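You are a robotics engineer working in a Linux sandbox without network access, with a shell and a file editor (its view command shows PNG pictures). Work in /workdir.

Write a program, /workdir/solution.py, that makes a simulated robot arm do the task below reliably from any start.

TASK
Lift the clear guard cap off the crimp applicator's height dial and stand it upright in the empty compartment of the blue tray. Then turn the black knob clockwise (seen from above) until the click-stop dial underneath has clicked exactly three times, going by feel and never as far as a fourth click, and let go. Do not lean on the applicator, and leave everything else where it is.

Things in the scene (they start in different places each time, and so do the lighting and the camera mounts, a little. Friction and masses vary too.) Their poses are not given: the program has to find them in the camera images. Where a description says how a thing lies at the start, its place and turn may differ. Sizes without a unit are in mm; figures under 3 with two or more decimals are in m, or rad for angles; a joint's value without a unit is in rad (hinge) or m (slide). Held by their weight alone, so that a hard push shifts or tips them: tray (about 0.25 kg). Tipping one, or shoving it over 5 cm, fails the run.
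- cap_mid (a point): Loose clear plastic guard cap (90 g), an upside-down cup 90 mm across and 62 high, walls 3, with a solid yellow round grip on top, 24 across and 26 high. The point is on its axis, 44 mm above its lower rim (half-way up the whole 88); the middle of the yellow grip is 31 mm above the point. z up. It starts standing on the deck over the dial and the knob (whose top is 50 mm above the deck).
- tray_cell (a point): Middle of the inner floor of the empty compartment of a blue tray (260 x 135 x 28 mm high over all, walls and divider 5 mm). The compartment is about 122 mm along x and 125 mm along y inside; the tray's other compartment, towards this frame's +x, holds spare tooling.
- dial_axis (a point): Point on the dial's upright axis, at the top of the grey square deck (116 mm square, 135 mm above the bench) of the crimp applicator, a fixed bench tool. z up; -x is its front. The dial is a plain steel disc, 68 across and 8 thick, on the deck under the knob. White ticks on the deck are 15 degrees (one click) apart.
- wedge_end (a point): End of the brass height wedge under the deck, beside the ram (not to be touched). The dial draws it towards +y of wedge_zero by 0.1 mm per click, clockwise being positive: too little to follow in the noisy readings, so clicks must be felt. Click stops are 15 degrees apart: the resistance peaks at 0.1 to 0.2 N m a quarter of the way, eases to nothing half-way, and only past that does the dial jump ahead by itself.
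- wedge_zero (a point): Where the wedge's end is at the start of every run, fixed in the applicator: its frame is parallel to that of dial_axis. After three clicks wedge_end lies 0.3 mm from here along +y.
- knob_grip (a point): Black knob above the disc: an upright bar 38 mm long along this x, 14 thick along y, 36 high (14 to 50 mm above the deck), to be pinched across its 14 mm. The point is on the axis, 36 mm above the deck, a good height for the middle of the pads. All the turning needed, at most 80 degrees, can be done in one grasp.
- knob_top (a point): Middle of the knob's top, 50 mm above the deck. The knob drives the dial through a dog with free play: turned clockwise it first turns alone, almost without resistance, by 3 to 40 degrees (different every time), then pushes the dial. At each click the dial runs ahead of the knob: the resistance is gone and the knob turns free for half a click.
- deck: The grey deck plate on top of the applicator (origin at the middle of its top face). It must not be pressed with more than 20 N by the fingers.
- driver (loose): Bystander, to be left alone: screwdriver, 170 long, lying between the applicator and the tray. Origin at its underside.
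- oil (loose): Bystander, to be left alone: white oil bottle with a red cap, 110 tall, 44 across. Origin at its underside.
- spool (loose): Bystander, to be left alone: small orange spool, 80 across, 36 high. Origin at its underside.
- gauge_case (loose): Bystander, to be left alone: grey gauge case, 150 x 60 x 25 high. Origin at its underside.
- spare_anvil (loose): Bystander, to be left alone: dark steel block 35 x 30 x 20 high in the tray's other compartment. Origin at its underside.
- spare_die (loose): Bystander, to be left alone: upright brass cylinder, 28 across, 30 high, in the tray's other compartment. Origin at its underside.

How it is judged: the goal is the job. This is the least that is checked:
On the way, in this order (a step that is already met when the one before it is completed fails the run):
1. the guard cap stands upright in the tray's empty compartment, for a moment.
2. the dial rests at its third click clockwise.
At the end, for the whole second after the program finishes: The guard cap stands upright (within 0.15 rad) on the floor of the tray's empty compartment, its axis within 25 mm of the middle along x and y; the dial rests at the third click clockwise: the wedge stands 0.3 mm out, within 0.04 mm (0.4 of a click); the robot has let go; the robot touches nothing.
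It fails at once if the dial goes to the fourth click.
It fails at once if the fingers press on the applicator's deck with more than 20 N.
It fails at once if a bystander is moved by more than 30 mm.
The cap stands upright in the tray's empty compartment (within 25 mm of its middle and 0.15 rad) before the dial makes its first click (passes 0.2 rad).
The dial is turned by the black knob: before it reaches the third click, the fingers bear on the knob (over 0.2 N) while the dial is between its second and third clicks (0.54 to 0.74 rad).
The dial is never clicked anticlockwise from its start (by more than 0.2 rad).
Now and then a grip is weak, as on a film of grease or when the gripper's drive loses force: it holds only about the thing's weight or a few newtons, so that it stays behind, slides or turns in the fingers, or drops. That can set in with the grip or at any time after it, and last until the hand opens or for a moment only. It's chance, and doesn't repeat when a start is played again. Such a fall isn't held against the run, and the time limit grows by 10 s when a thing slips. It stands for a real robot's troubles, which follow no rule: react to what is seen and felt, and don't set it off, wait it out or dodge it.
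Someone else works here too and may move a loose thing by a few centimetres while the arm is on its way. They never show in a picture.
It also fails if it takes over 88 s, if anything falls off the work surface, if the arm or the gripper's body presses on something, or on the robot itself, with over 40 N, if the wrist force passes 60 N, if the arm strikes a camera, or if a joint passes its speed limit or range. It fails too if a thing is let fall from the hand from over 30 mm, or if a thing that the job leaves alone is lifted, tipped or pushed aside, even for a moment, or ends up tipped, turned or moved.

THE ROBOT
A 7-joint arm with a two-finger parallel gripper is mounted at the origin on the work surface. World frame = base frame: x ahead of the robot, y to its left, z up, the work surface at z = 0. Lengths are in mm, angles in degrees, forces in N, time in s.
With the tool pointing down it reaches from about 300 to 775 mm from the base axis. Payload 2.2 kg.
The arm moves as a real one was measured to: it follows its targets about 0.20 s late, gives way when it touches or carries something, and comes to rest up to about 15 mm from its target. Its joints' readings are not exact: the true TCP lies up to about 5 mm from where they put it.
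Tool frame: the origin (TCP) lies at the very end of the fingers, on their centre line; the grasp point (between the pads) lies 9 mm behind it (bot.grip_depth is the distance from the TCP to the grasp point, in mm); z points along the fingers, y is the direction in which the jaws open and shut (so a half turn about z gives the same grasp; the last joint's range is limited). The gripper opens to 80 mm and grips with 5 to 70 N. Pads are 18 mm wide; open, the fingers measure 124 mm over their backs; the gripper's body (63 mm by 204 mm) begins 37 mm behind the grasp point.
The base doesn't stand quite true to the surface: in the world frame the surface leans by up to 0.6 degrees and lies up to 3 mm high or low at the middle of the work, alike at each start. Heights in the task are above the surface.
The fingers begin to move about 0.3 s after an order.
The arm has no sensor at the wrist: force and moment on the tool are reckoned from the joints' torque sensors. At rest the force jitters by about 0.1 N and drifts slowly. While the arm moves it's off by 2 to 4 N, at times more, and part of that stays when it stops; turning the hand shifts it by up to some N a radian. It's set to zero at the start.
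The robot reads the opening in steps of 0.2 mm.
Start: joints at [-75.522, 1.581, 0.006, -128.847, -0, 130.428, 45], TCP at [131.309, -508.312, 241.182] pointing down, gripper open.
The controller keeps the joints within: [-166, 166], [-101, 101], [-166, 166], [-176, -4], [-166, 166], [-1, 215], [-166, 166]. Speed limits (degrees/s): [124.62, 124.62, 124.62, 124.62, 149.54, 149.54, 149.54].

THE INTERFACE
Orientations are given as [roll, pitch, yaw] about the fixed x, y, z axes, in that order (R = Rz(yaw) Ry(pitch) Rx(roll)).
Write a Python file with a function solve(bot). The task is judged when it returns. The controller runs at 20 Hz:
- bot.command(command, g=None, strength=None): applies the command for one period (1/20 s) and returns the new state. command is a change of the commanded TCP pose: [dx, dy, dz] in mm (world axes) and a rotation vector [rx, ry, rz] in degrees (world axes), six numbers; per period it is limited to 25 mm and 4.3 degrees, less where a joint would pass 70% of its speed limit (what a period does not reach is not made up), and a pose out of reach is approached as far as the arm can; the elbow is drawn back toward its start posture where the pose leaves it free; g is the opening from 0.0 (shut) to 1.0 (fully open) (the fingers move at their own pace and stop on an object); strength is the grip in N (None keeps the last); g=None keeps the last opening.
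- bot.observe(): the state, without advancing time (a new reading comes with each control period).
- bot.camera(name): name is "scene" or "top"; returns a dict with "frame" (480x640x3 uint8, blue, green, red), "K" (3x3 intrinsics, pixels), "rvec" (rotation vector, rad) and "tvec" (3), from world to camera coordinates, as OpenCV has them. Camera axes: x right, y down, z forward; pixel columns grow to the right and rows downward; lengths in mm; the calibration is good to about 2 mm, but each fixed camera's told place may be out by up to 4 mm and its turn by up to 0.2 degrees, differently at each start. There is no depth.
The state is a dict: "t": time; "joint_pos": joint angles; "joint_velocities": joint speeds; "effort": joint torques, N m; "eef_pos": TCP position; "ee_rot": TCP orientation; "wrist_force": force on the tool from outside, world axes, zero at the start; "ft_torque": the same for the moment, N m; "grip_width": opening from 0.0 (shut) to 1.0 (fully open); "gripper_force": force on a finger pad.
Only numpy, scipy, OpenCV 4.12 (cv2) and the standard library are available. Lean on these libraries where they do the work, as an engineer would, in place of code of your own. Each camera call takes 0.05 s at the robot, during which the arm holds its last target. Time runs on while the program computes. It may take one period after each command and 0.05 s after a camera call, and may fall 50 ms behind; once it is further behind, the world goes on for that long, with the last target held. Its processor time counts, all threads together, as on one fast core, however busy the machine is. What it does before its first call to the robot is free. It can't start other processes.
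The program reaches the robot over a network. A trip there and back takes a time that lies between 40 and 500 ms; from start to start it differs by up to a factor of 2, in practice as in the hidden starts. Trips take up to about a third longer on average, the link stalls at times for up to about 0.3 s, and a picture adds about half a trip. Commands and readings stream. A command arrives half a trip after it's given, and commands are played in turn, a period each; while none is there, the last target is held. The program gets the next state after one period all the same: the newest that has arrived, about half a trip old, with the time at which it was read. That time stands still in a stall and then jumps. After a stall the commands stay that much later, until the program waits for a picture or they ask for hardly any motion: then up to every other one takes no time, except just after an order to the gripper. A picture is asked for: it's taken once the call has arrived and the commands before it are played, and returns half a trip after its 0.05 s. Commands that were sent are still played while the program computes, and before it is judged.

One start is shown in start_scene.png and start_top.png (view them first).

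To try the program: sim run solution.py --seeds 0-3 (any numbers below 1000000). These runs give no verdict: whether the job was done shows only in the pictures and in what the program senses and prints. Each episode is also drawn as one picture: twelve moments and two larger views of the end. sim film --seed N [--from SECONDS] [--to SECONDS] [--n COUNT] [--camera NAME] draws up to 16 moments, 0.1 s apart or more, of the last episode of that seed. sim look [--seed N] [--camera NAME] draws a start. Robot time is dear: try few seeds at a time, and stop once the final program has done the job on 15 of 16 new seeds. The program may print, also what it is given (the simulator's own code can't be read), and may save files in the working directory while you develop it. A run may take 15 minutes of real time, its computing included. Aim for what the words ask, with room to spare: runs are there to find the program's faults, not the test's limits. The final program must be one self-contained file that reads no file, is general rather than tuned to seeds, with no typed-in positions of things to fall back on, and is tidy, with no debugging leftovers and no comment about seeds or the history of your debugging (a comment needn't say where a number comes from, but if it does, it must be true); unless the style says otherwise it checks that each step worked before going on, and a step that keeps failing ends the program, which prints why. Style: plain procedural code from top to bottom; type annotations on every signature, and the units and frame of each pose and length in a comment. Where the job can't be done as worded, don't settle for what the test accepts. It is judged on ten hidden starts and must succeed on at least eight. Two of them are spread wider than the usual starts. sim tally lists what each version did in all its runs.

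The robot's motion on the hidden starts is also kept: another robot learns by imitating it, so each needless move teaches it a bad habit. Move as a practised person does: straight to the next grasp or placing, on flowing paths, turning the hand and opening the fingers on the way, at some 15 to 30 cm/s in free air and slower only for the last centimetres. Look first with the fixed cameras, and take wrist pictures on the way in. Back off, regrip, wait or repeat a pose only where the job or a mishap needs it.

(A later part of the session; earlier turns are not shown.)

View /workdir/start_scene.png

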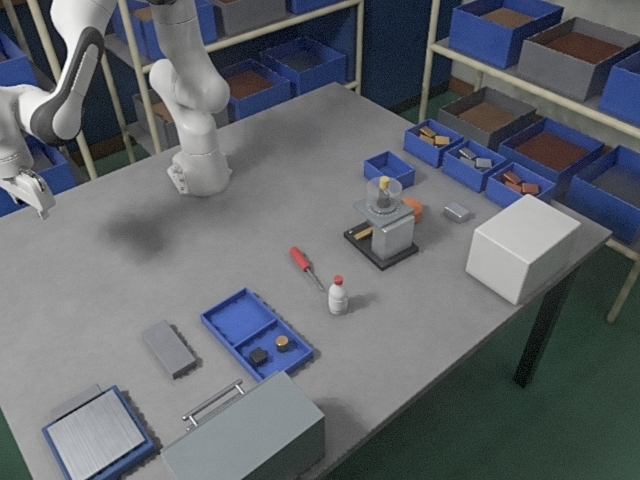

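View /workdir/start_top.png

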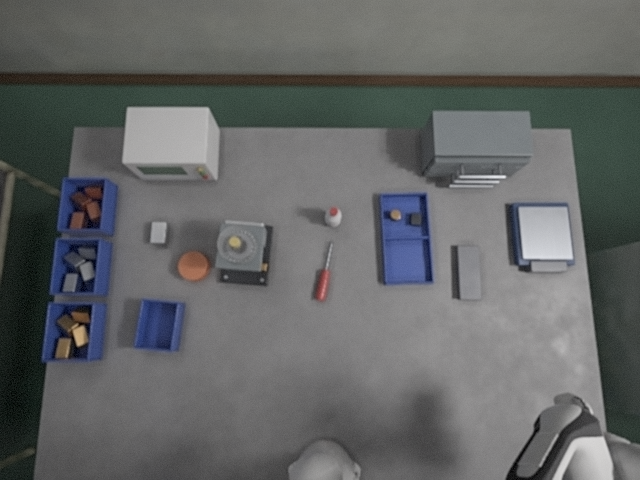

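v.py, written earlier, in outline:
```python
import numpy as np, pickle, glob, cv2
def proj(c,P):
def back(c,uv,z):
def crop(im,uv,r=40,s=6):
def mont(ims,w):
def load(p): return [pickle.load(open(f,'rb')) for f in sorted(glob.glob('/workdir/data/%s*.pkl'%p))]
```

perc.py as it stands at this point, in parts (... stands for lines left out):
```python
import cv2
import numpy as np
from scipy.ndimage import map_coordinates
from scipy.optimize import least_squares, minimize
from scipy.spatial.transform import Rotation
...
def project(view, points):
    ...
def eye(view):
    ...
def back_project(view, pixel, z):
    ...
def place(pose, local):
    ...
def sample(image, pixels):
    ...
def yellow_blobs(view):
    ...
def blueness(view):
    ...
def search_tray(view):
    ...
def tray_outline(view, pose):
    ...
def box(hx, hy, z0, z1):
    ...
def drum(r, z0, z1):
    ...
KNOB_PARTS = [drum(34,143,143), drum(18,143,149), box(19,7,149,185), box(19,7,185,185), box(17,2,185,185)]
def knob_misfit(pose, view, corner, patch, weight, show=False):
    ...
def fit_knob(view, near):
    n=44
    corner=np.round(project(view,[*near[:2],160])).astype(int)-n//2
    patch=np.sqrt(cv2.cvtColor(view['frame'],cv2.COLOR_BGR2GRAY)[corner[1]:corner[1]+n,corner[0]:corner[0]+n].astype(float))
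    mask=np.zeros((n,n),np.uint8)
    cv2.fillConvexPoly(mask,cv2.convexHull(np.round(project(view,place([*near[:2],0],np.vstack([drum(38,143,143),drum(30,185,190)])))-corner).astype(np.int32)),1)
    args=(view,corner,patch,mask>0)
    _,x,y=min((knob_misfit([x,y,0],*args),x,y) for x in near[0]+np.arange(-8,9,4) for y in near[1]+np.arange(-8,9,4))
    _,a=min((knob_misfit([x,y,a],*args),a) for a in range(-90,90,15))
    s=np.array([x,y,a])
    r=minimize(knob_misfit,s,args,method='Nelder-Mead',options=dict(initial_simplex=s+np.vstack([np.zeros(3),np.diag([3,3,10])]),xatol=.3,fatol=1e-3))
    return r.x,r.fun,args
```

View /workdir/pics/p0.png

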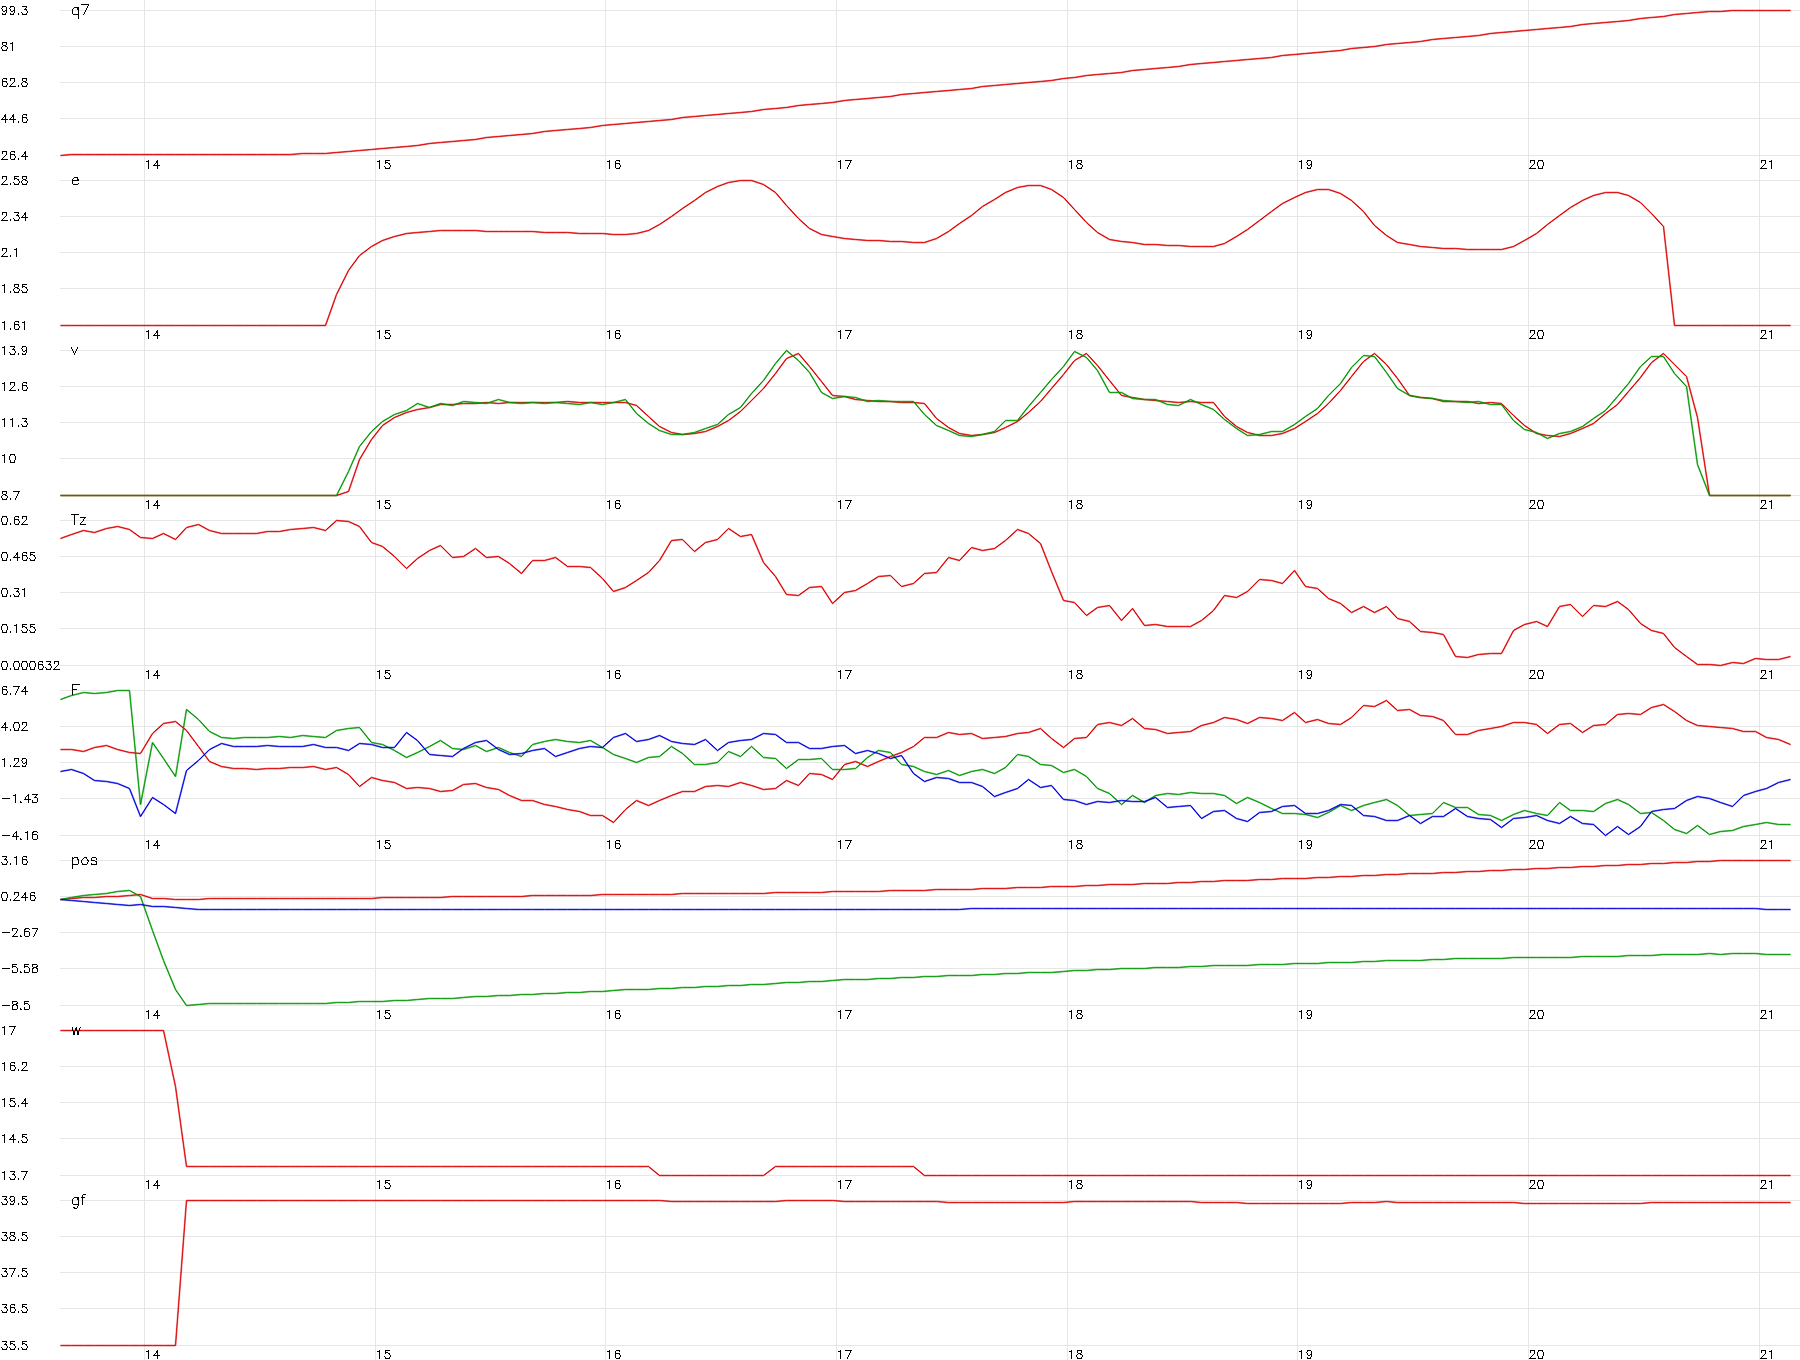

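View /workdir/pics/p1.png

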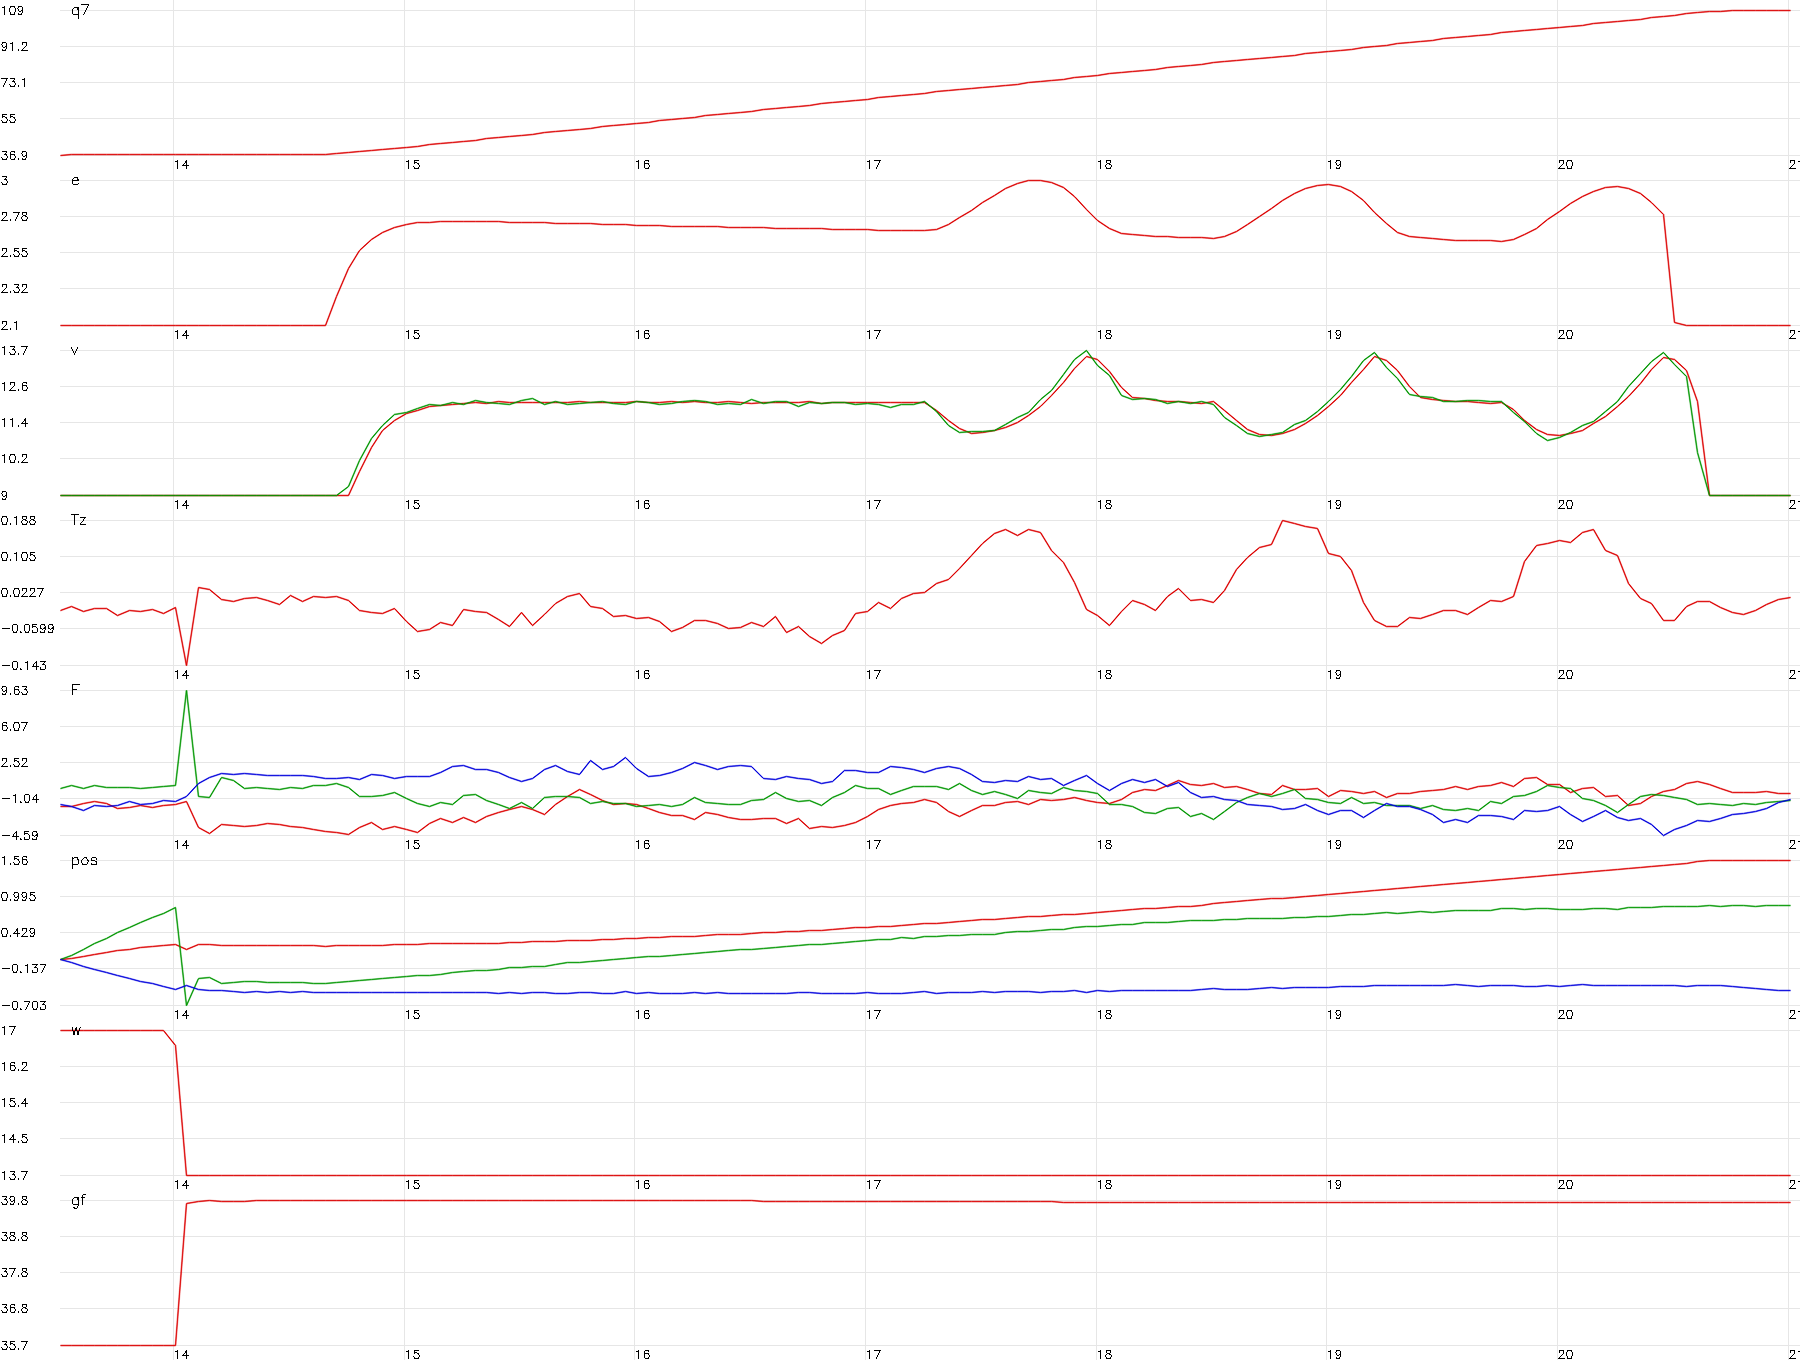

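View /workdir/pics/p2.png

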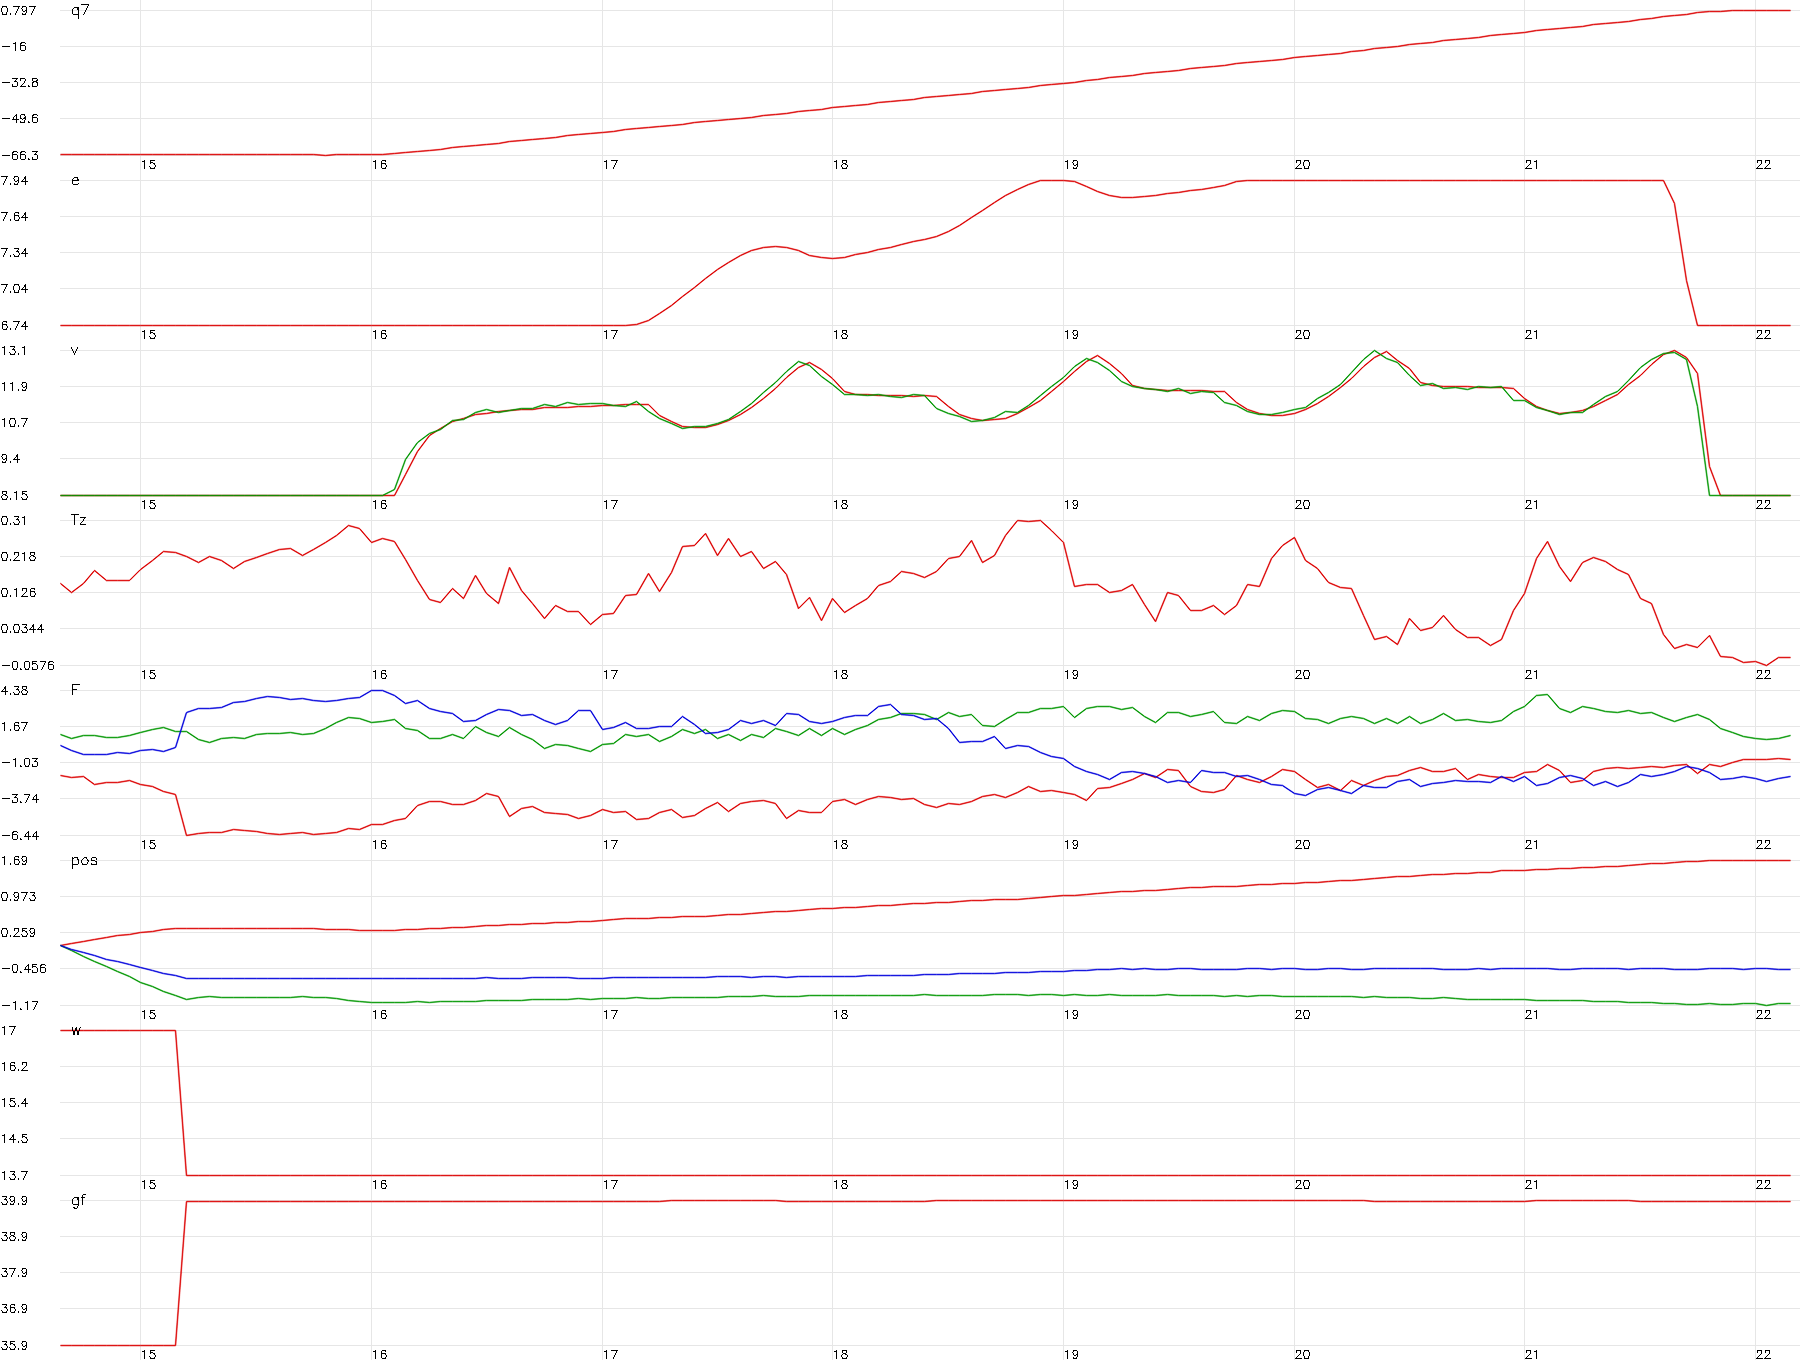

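```bash
cd /workdir; cat > t7.py <<'E'
from v import *
L=load('e1')[2][0]
w=np.array([[s['t'],s['grip_width']*80,s['gripper_force'],s['eef_pos'][2]] for c,s in L]);i=np.argmax(w[:,2]>1);print(w[i-2:i+45:2].round(2))
rows=[]
for n,(L,P) in enumerate(load('e2a')):
  c=np.array([l[0] for l in L]);i=np.where((abs(c[:,:3]).sum(1)==0)&(c[:,5]<0))[0];i=i[i>200];a=i[0]
  S=[l[3] for l in L[a:a+130]];g=lambda k:np.array([s[k] for s in S]);t=g('t');q=g('joint_pos')[:,6];v=g('joint_velocities')[:,6];y=-np.unwrap(g('ee_rot')[:,2],period=360)
  k=np.argmax(v>1);print(np.diff(q)[k-2:k+10].round(3),v[k-2:k+10].round(2))
  dq=np.diff(q);X=np.c_[dq[k+1:k+16],dq[k:k+15]];co=np.linalg.lstsq(np.c_[X,np.ones(15)],dq[k+2:k+17],rcond=None)[0];print(co)
  o=[]
  for x in (q,y):
    d=np.diff(x,prepend=x[0]);o.append((d-.56*np.roll(d,1))/.44)
  o.append(np.diff(q+.075*v,prepend=q[0]))
  rows.append(('d',np.clip(np.array(o).T,.4,.8)))
cv2.imwrite('pics/p0.png',plot(np.arange(130)/20,rows,H=350))
E
python3 t7.py
```

View /workdir/pics/p0.png

```text
[[  9.9   33.83   0.   203.81]
 [ 10.    23.95   1.03 203.77]
 [ 10.1   23.22  29.94 203.79]
 [ 10.2   23.22  29.95 203.77]
 [ 10.3   23.22  29.95 203.77]
 [ 10.4   23.22  29.95 203.77]
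 [ 10.5   23.59   8.22 203.81]
 [ 10.83  23.59   7.46 203.79]
 [ 10.93  23.59   7.46 203.78]
 [ 11.03  23.59   7.46 203.79]
 [ 11.13  23.59   7.46 203.88]
 [ 11.23  23.59   7.46 205.21]
 [ 11.33  23.59   7.46 210.07]
 [ 11.43  23.22   7.45 219.89]
 [ 11.53   8.05   0.   233.99]
 [ 11.63   0.91   0.   249.58]
 [ 11.73   0.37   0.   262.87]
 [ 11.83   0.37   0.   271.56]
 [ 11.93   0.37   0.   275.21]
 [ 12.03   0.37   0.   275.48]
 [ 12.13   0.37   0.   275.39]
 [ 12.23   0.37   0.   275.37]
 [ 12.57   0.37   0.   275.36]
 [ 12.67   0.37   0.   275.36]]
[0.039 0.076 0.223 0.354 0.442 0.5   0.535 0.56  0.575 0.583 0.589 0.593] [ 0.85  0.77  2.78  5.9   8.14  9.55 10.45 10.99 11.36 11.61 11.77 11.99]
[0.44160767 0.13157855 0.2568755 ]
[0.005 0.029 0.187 0.331 0.427 0.488 0.528 0.555 0.572 0.582 0.588 0.595] [-0.02  0.14  1.96  5.32  7.78  9.27 10.13 10.84 11.27 11.63 11.69 11.82]
[0.17356881 0.30793914 0.31228213]
[0.    0.009 0.13  0.276 0.379 0.443 0.483 0.509 0.523 0.533 0.54  0.546] [4.000e-02 1.000e-02 1.050e+00 4.190e+00 6.650e+00 8.330e+00 9.380e+00
 9.940e+00 1.028e+01 1.040e+01 1.073e+01 1.077e+01]
[0.56321265 0.04633381 0.21666505]
```

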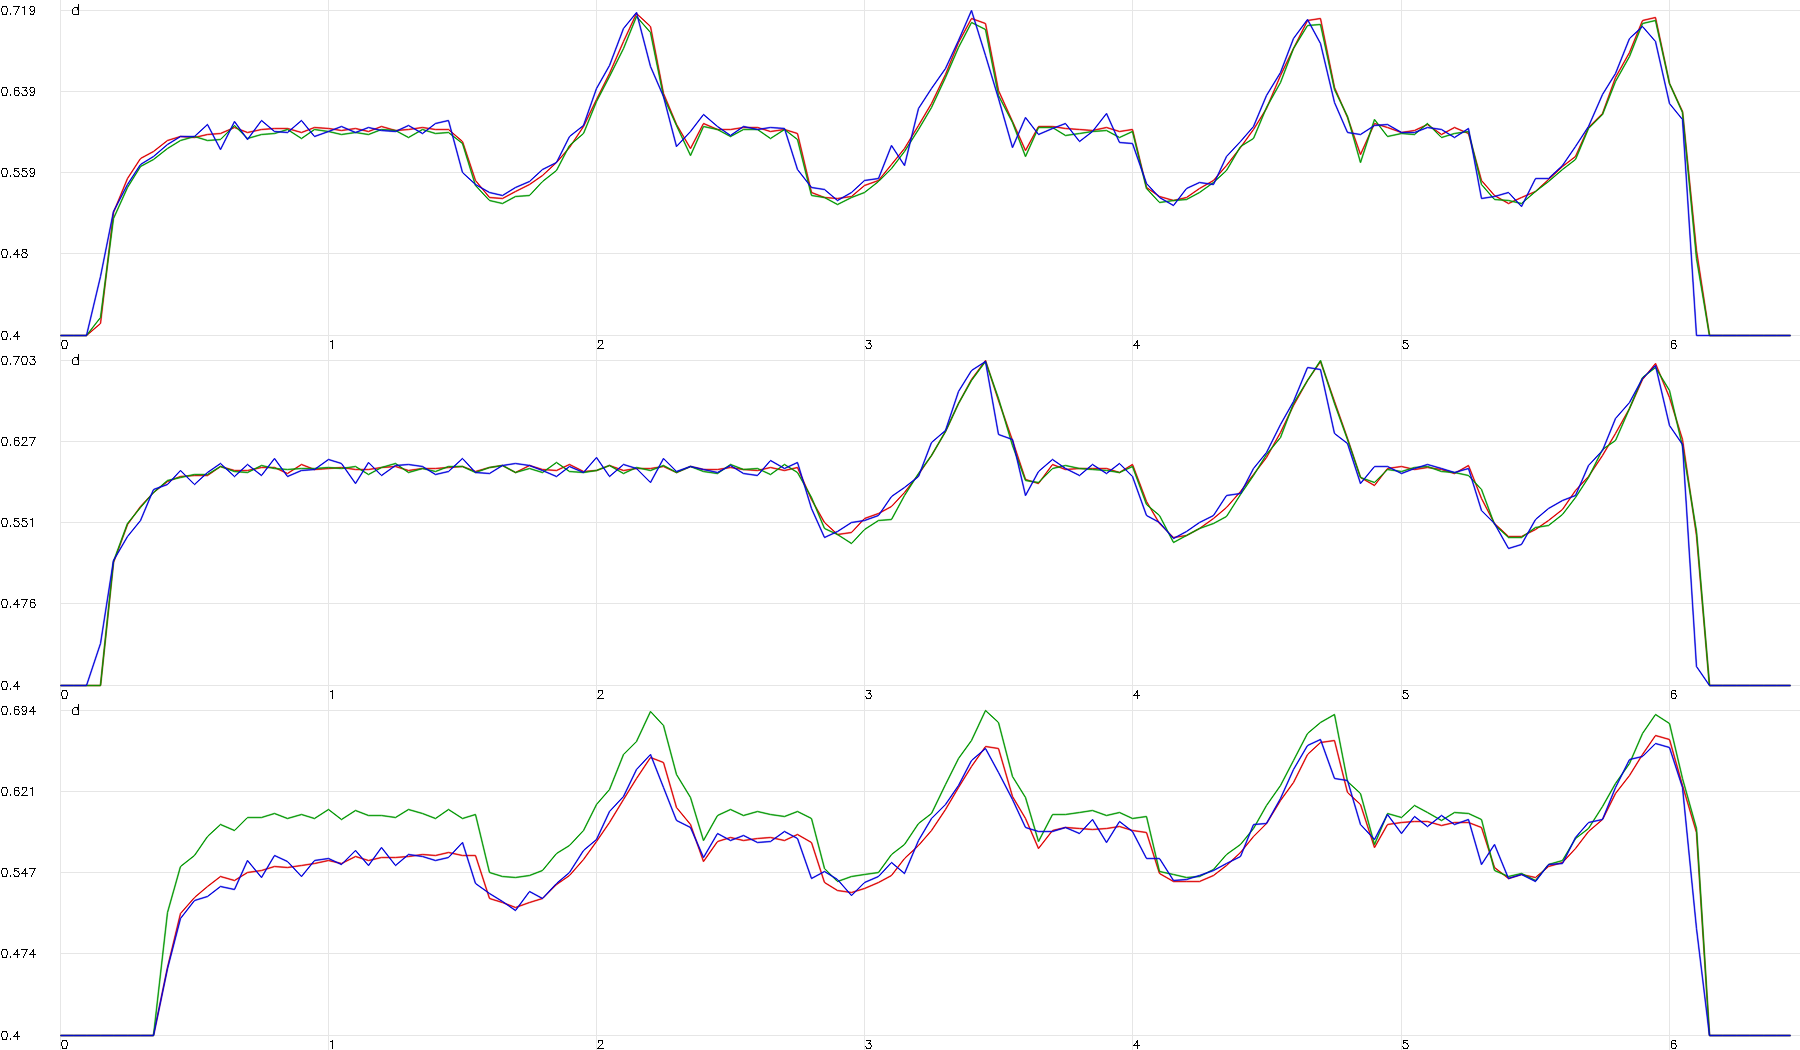

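```bash
cd /workdir; cat > kd.py <<'E'
from v import *
from perc import *
K=[]
for L,P,G,C in load('e1')[:2]:
  K.append(([P[-2][1][0],P[-2][1][1]],G,None))
for L,P in load('e2a'):
  s=[l[3] for l in L if l[3]['gripper_force']>20][-1]
  K.append(([P[-4][2],P[-3][2]],s['eef_pos'],None));K.append(([P[-2][2],P[-1][2]],s['eef_pos'],(s['ee_rot'][2]+90)%180-90))
E
cat > t8.py <<'E'
from kd import *
A=[]
for vs,G,y in K:
  for c in vs:
    p,f,args=fit_knob(c,G);im,sh=knob_misfit(p,*args,True);print(y,(p-[G[0],G[1],0]).round(1),round(f,3),(sh**2).round())
    A+= [cv2.resize((x**2*1.3).clip(0,255).astype(np.uint8),None,fx=5.5,fy=5.5,interpolation=cv2.INTER_CUBIC) for x in (args[2],im)]
cv2.imwrite('pics/a.png',mont(A,8))
# click shape
for L,P in load('e2a'):
  c=np.array([l[0] for l in L]);i=np.where((abs(c[:,:3]).sum(1)==0)&(c[:,5]<0))[0];i=i[i>200];a=i[0]
  S=[l[3] for l in L[a:a+120]];g=lambda k:np.array([s[k] for s in S]);y=-np.unwrap(g('ee_rot')[:,2],period=360);d=np.diff(y,prepend=y[0]);e=.6-(d-.635*np.roll(d,1))/.365
  print(e[:14].round(2));k=20+np.argmin(e[20:75]);sl=slice(k-16,k+8);print((y[sl]-y[k]).round(1),np.cumsum(e[sl]).round(2),(g('ft_torque')[sl,2]-g('ft_torque')[k-16,2]).round(2),sep='\n')
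E
python3 t8.py
```

View /workdir/pics/a.png

```text
None [  2.2  -2.4 -52.8] 0.192 [120. 134.  16.  30.  91. 166.]
None [ -5.4  -5.9 -50.1] 0.248 [144. 104.  70.  36. 169.  52.]
None [-3.1  4.4 -2.9] 0.118 [103. 115.  36.  39.  57. 206.]
None [  2.   -2.  -10.4] 0.172 [137. 193.  59.  30. 101. 210.]
None [-2.6  6.6 -3.5] 0.09 [100. 114.  31.  34.  58. 175.]
None [  2.1   0.3 -11.2] 0.183 [137. 192.  58.  29. 102. 185.]
-72.53699608234096 [ -1.9   7.1 -70.4] 0.16 [120. 155.  60.  98.  67. 210.]
-72.53699608234096 [  1.9   0.1 -59.3] 0.194 [164. 236.  70.  30. 144. 199.]
None [-0.4 -0.1 -9.6] 0.337 [108. 114.  37. 100.  60. 196.]
None [ -0.8   1.4 -13.7] 0.285 [118. 100.  22.  41.  62. 200.]
-78.92352262702167 [ 0.6 -1.9 99.3] 0.22 [109. 117.  26.  39.  70. 177.]
-78.92352262702167 [ -0.   -0.  -64.8] 0.28 [120. 101.  36.  42. 116. 146.]
None [ -6.8  -7.  -51.5] 0.295 [139. 115. 117.  78.  33.  21.]
None [ -3.7  -1.4 -50. ] 0.269 [141. 102.  71.  38. 168.  49.]
57.58153484586714 [ 2.1  2.1 56.4] 0.296 [112. 137.  52.  63.  65. 199.]
57.58153484586714 [ 4.3 -3.5 46.6] 0.205 [144. 102.  97.  37.  54.  17.]
[ 1.8   0.6   0.49  0.11  0.02  0.01  0.01  0.01  0.01  0.    0.    0.01
  0.01 -0.01]
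[-9.3 -8.7 -8.1 -7.5 -7.  -6.4 -5.9 -5.3 -4.8 -4.3 -3.7 -3.1 -2.6 -2.
 -1.3 -0.7  0.   0.7  1.3  2.   2.6  3.2  3.8  4.4]
[-0.    0.    0.    0.02  0.08  0.16  0.23  0.3   0.36  0.41  0.44  0.45
  0.45  0.41  0.34  0.25  0.12  0.02  0.    0.01  0.04  0.04  0.04  0.05]
[ 0.   -0.06 -0.04 -0.01  0.02  0.08  0.16  0.16  0.12  0.15  0.17  0.21
  0.18  0.19  0.07  0.01 -0.07 -0.07 -0.04 -0.03 -0.11 -0.06 -0.05 -0.02]
[ 1.77  0.56  0.52  0.14  0.02  0.01  0.01  0.   -0.   -0.   -0.    0.
 -0.01  0.  ]
[-9.4 -8.8 -8.2 -7.6 -7.1 -6.5 -6.  -5.4 -4.9 -4.3 -3.7 -3.2 -2.6 -2.
 -1.3 -0.7  0.   0.7  1.3  1.9  2.6  3.2  3.8  4.4]
[ 0.   -0.    0.    0.03  0.1   0.16  0.24  0.29  0.34  0.38  0.4   0.39
  0.37  0.33  0.26  0.16  0.05 -0.01 -0.03 -0.    0.01  0.01  0.01  0.01]
[ 0.    0.01  0.01  0.04  0.04  0.07  0.1   0.12  0.15  0.16  0.14  0.16
  0.15  0.11  0.08  0.04 -0.02 -0.04 -0.06 -0.03 -0.   -0.01 -0.03  0.01]
[ 1.76  0.62  0.56  0.46  0.43  0.42  0.42  0.15  0.04  0.01  0.01  0.
 -0.    0.01]
[-9.4 -8.8 -8.2 -7.6 -7.  -6.5 -5.9 -5.4 -4.8 -4.3 -3.7 -3.1 -2.5 -1.9
 -1.3 -0.7  0.   0.7  1.3  2.   2.6  3.2  3.8  4.4]
[ 0.    0.    0.    0.01  0.07  0.13  0.19  0.25  0.3   0.34  0.36  0.36
  0.36  0.32  0.26  0.19  0.08 -0.   -0.03 -0.03  0.    0.01  0.01  0.01]
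[ 0.   -0.01 -0.02 -0.    0.03  0.04  0.08  0.02  0.04  0.09  0.13  0.13
  0.13  0.1   0.07 -0.04 -0.03 -0.03 -0.05 -0.05 -0.03 -0.08 -0.13 -0.05]
```

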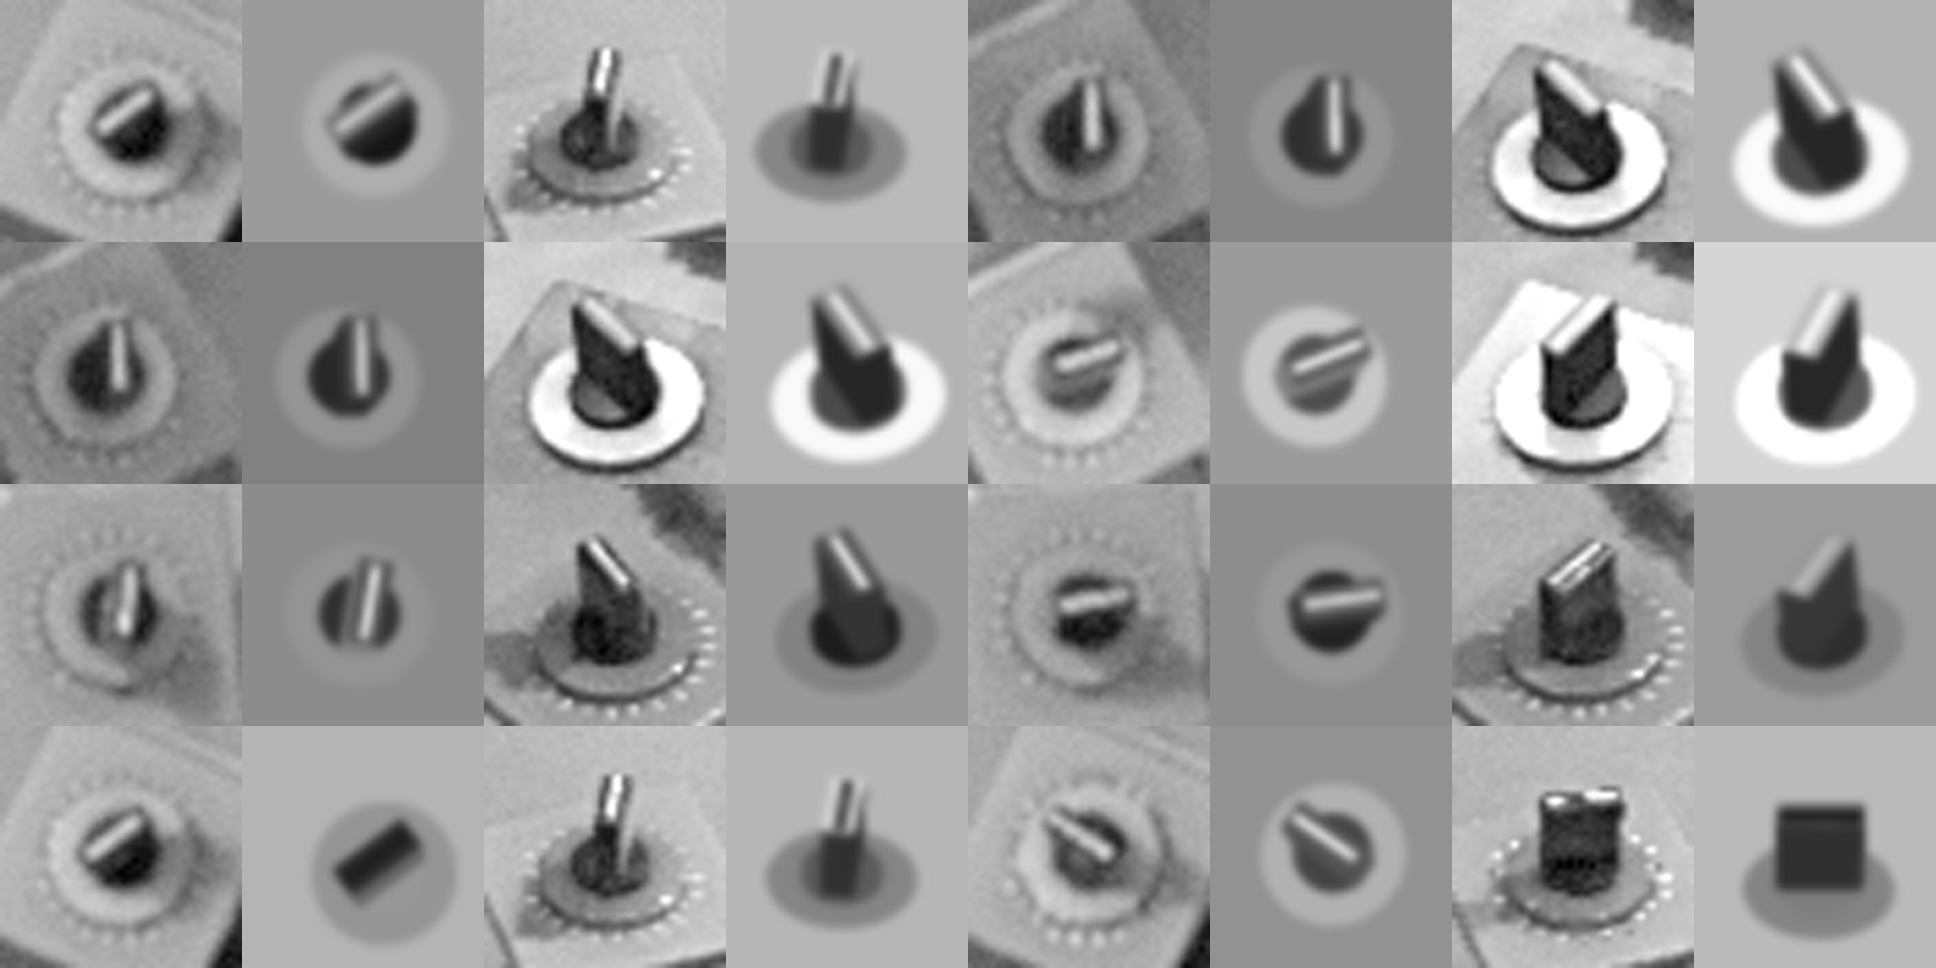

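```bash
cd /workdir; cat > kn.py <<'E'
from perc import *
from scipy.optimize import nnls
def parts(q):
    hr,bl,bw,sl,sw=q[:5]
    return [drum(34,143,143), drum(hr,143,149),drum(hr,149,149), box(bl,bw,149,185), box(bl,bw,185,185), box(sl,sw,185,185)]
N=48
def layers(view,pose,corner,PT,blur):
    labels = np.zeros((4*N,4*N),np.uint8)
    for k, part in enumerate(PT):
        pix = (project(view, place(pose, part)) - corner + 0.5) * 4 - 0.5
        cv2.fillConvexPoly(labels, cv2.convexHull(np.round(pix*16).astype(np.int32)), k+1, shift=4)
    return np.stack([cv2.GaussianBlur(cv2.resize((labels==k).astype(np.float32),(N,N),interpolation=cv2.INTER_AREA),(0,0),blur) for k in range(7)],-1)
SH=np.array([1,1,.5,.55,.5,.7,1.25],np.float32)
def fit(view,near,q,start=None,blur=.9):
    PT=parts(q)
    grey=np.sqrt(cv2.GaussianBlur(cv2.cvtColor(view['frame'],cv2.COLOR_BGR2GRAY).astype(np.float32),(0,0),.6))
    corner=np.round(project(view,[*near[:2],162])).astype(int)-N//2
    def maskat(p):
        mask=np.zeros((N,N),np.uint8)
        cv2.fillConvexPoly(mask,cv2.convexHull(np.round(project(view,place([*p[:2],0],drum(27,143,188)))-corner).astype(np.int32)),1);return mask
    if start is None:
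        R=10;win=grey[corner[1]-R:corner[1]+N+R,corner[0]-R:corner[0]+N+R];best=(-9,)
        for a in range(-90,90,10):
            _,sc,_,loc=cv2.minMaxLoc(cv2.matchTemplate(win,layers(view,[*near[:2],a],corner,PT,blur)@SH,cv2.TM_CCOEFF_NORMED,mask=maskat(near)))
            best=max(best,(sc,a,loc))
        start=np.array([*back_project(view,project(view,[*near[:2],162])+best[2]-R,162)[:2],best[1]])
    else: best=[0]
    corner=np.round(project(view,[*start[:2],162])).astype(int)-N//2
    patch=grey[corner[1]:corner[1]+N,corner[0]:corner[0]+N];m=maskat(start)>0;b=patch[m].astype(float)
    def f(p,show=False):
        Ls=layers(view,p,corner,PT,blur);A=Ls[m].astype(float)
        sh=np.linalg.solve(A.T@A+LAM*np.eye(7),A.T@b+LAM*SH*np.median(b)*1.05)
        if show: return Ls@sh,sh,patch
        return (np.sum((A@sh-b)**2)+LAM*np.sum((sh-SH*np.median(b)*1.05)**2))/len(b)/b.var()
    r=minimize(f,start,method='Nelder-Mead',options=dict(initial_simplex=start+np.vstack([np.zeros(3),np.diag([2,2,6])]),xatol=.3,fatol=1e-3))
    return r.x,r.fun,best[0],f(r.x,True)
LAM=.5
E
cat > t9.py <<'E'
from kd import *
from kn import *
q=np.array([17,18,6.5,16,2.]);S=[[fit(c,G,q)[0] for c in vs] for vs,G,y in K]
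def tot(q): return np.mean([[fit(c,G,q,s)[1] for c,s in zip(vs,ss)] for (vs,G,y),ss in zip(K,S)])
print(tot(q))
for it in range(2):
 for i,d in enumerate([1,1,.5,1,.5]):
  r=[(tot(q+np.eye(5)[i]*d*k),k) for k in (-2,-1,0,1)];q=q+np.eye(5)[i]*d*min(r)[1];print(q,min(r)[0].round(4))
A=[]
for vs,G,y in K:
  for c in vs:
    p,f,sc,(im,sh,pa)=fit(c,G,q);print(y,(p-[G[0],G[1],0]).round(1),round(f,3),round(sc,2),(sh/sh[0]).round(2))
    A+= [cv2.resize((x**2*1.3).clip(0,255).astype(np.uint8),None,fx=5,fy=5,interpolation=cv2.INTER_CUBIC) for x in (pa,im)]
cv2.imwrite('pics/a.png',mont(A,8))
E
python3 t9.py
```

View /workdir/pics/a.png

```text
0.10291237204467366
[18.  18.   6.5 16.   2. ] 0.1013
[18.  17.   6.5 16.   2. ] 0.0994
[18. 17.  6. 16.  2.] 0.097
[18. 17.  6. 15.  2.] 0.0969
[18.  17.   6.  15.   2.5] 0.0963
[18.  17.   6.  15.   2.5] 0.0963
[18.  17.   6.  15.   2.5] 0.0963
[18.  17.   5.5 15.   2.5] 0.0961
[18.  17.   5.5 15.   2.5] 0.0961
[18.  17.   5.5 15.   3. ] 0.0958
None [  1.6  -3.4 -50.4] 0.091 0.92 [1.   0.99 0.56 0.41 0.44 0.79 1.05]
None [ -5.8  -1.2 -45.7] 0.1 0.9 [1.   0.89 0.52 0.66 0.5  0.75 1.03]
None [-3.4  4.5 -1.5] 0.05 0.96 [1.   1.05 0.66 0.59 0.62 0.69 1.25]
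None [ 2.1 -2.5 -3.7] 0.048 0.92 [1.   1.17 0.47 0.71 0.46 0.8  1.16]
None [-2.9  6.8 -1.4] 0.044 0.95 [1.   1.06 0.61 0.57 0.6  0.74 1.21]
None [ 2.1 -0.2 -3.7] 0.044 0.91 [1.   1.15 0.46 0.71 0.45 0.78 1.1 ]
-72.53699608234096 [ -1.9   6.3 -71.5] 0.127 0.78 [1.   1.21 0.82 0.8  0.97 0.66 1.34]
-72.53699608234096 [  2.7  -0.4 -67.8] 0.063 0.91 [1.   1.16 0.44 0.71 0.42 0.89 1.07]
None [ -0.8  -0.4 -10.1] 0.211 0.8 [1.   0.98 0.68 0.6  0.98 0.58 1.19]
None [-0.9  1.1 -8.3] 0.095 0.9 [1.   0.87 0.48 0.42 0.57 0.54 1.14]
-78.92352262702167 [  0.6  -2.6 -83. ] 0.158 0.9 [1.   0.99 0.65 0.5  0.59 0.87 1.08]
-78.92352262702167 [  1.8  -1.  -79.8] 0.093 0.92 [1.   0.89 0.69 0.51 0.58 0.79 1.14]
None [  3.2   1.7 -48.8] 0.09 0.93 [1.   1.   0.52 0.4  0.47 0.83 1.06]
None [ -4.4   3.4 -46.2] 0.105 0.89 [1.   0.88 0.52 0.66 0.51 0.75 1.02]
57.58153484586714 [ 1.9  1.2 56.3] 0.112 0.9 [1.   1.03 0.46 0.65 0.72 0.61 1.13]
57.58153484586714 [-3.9  5.5 53. ] 0.068 0.93 [1.   0.89 0.51 0.46 0.49 0.66 1.12]
```

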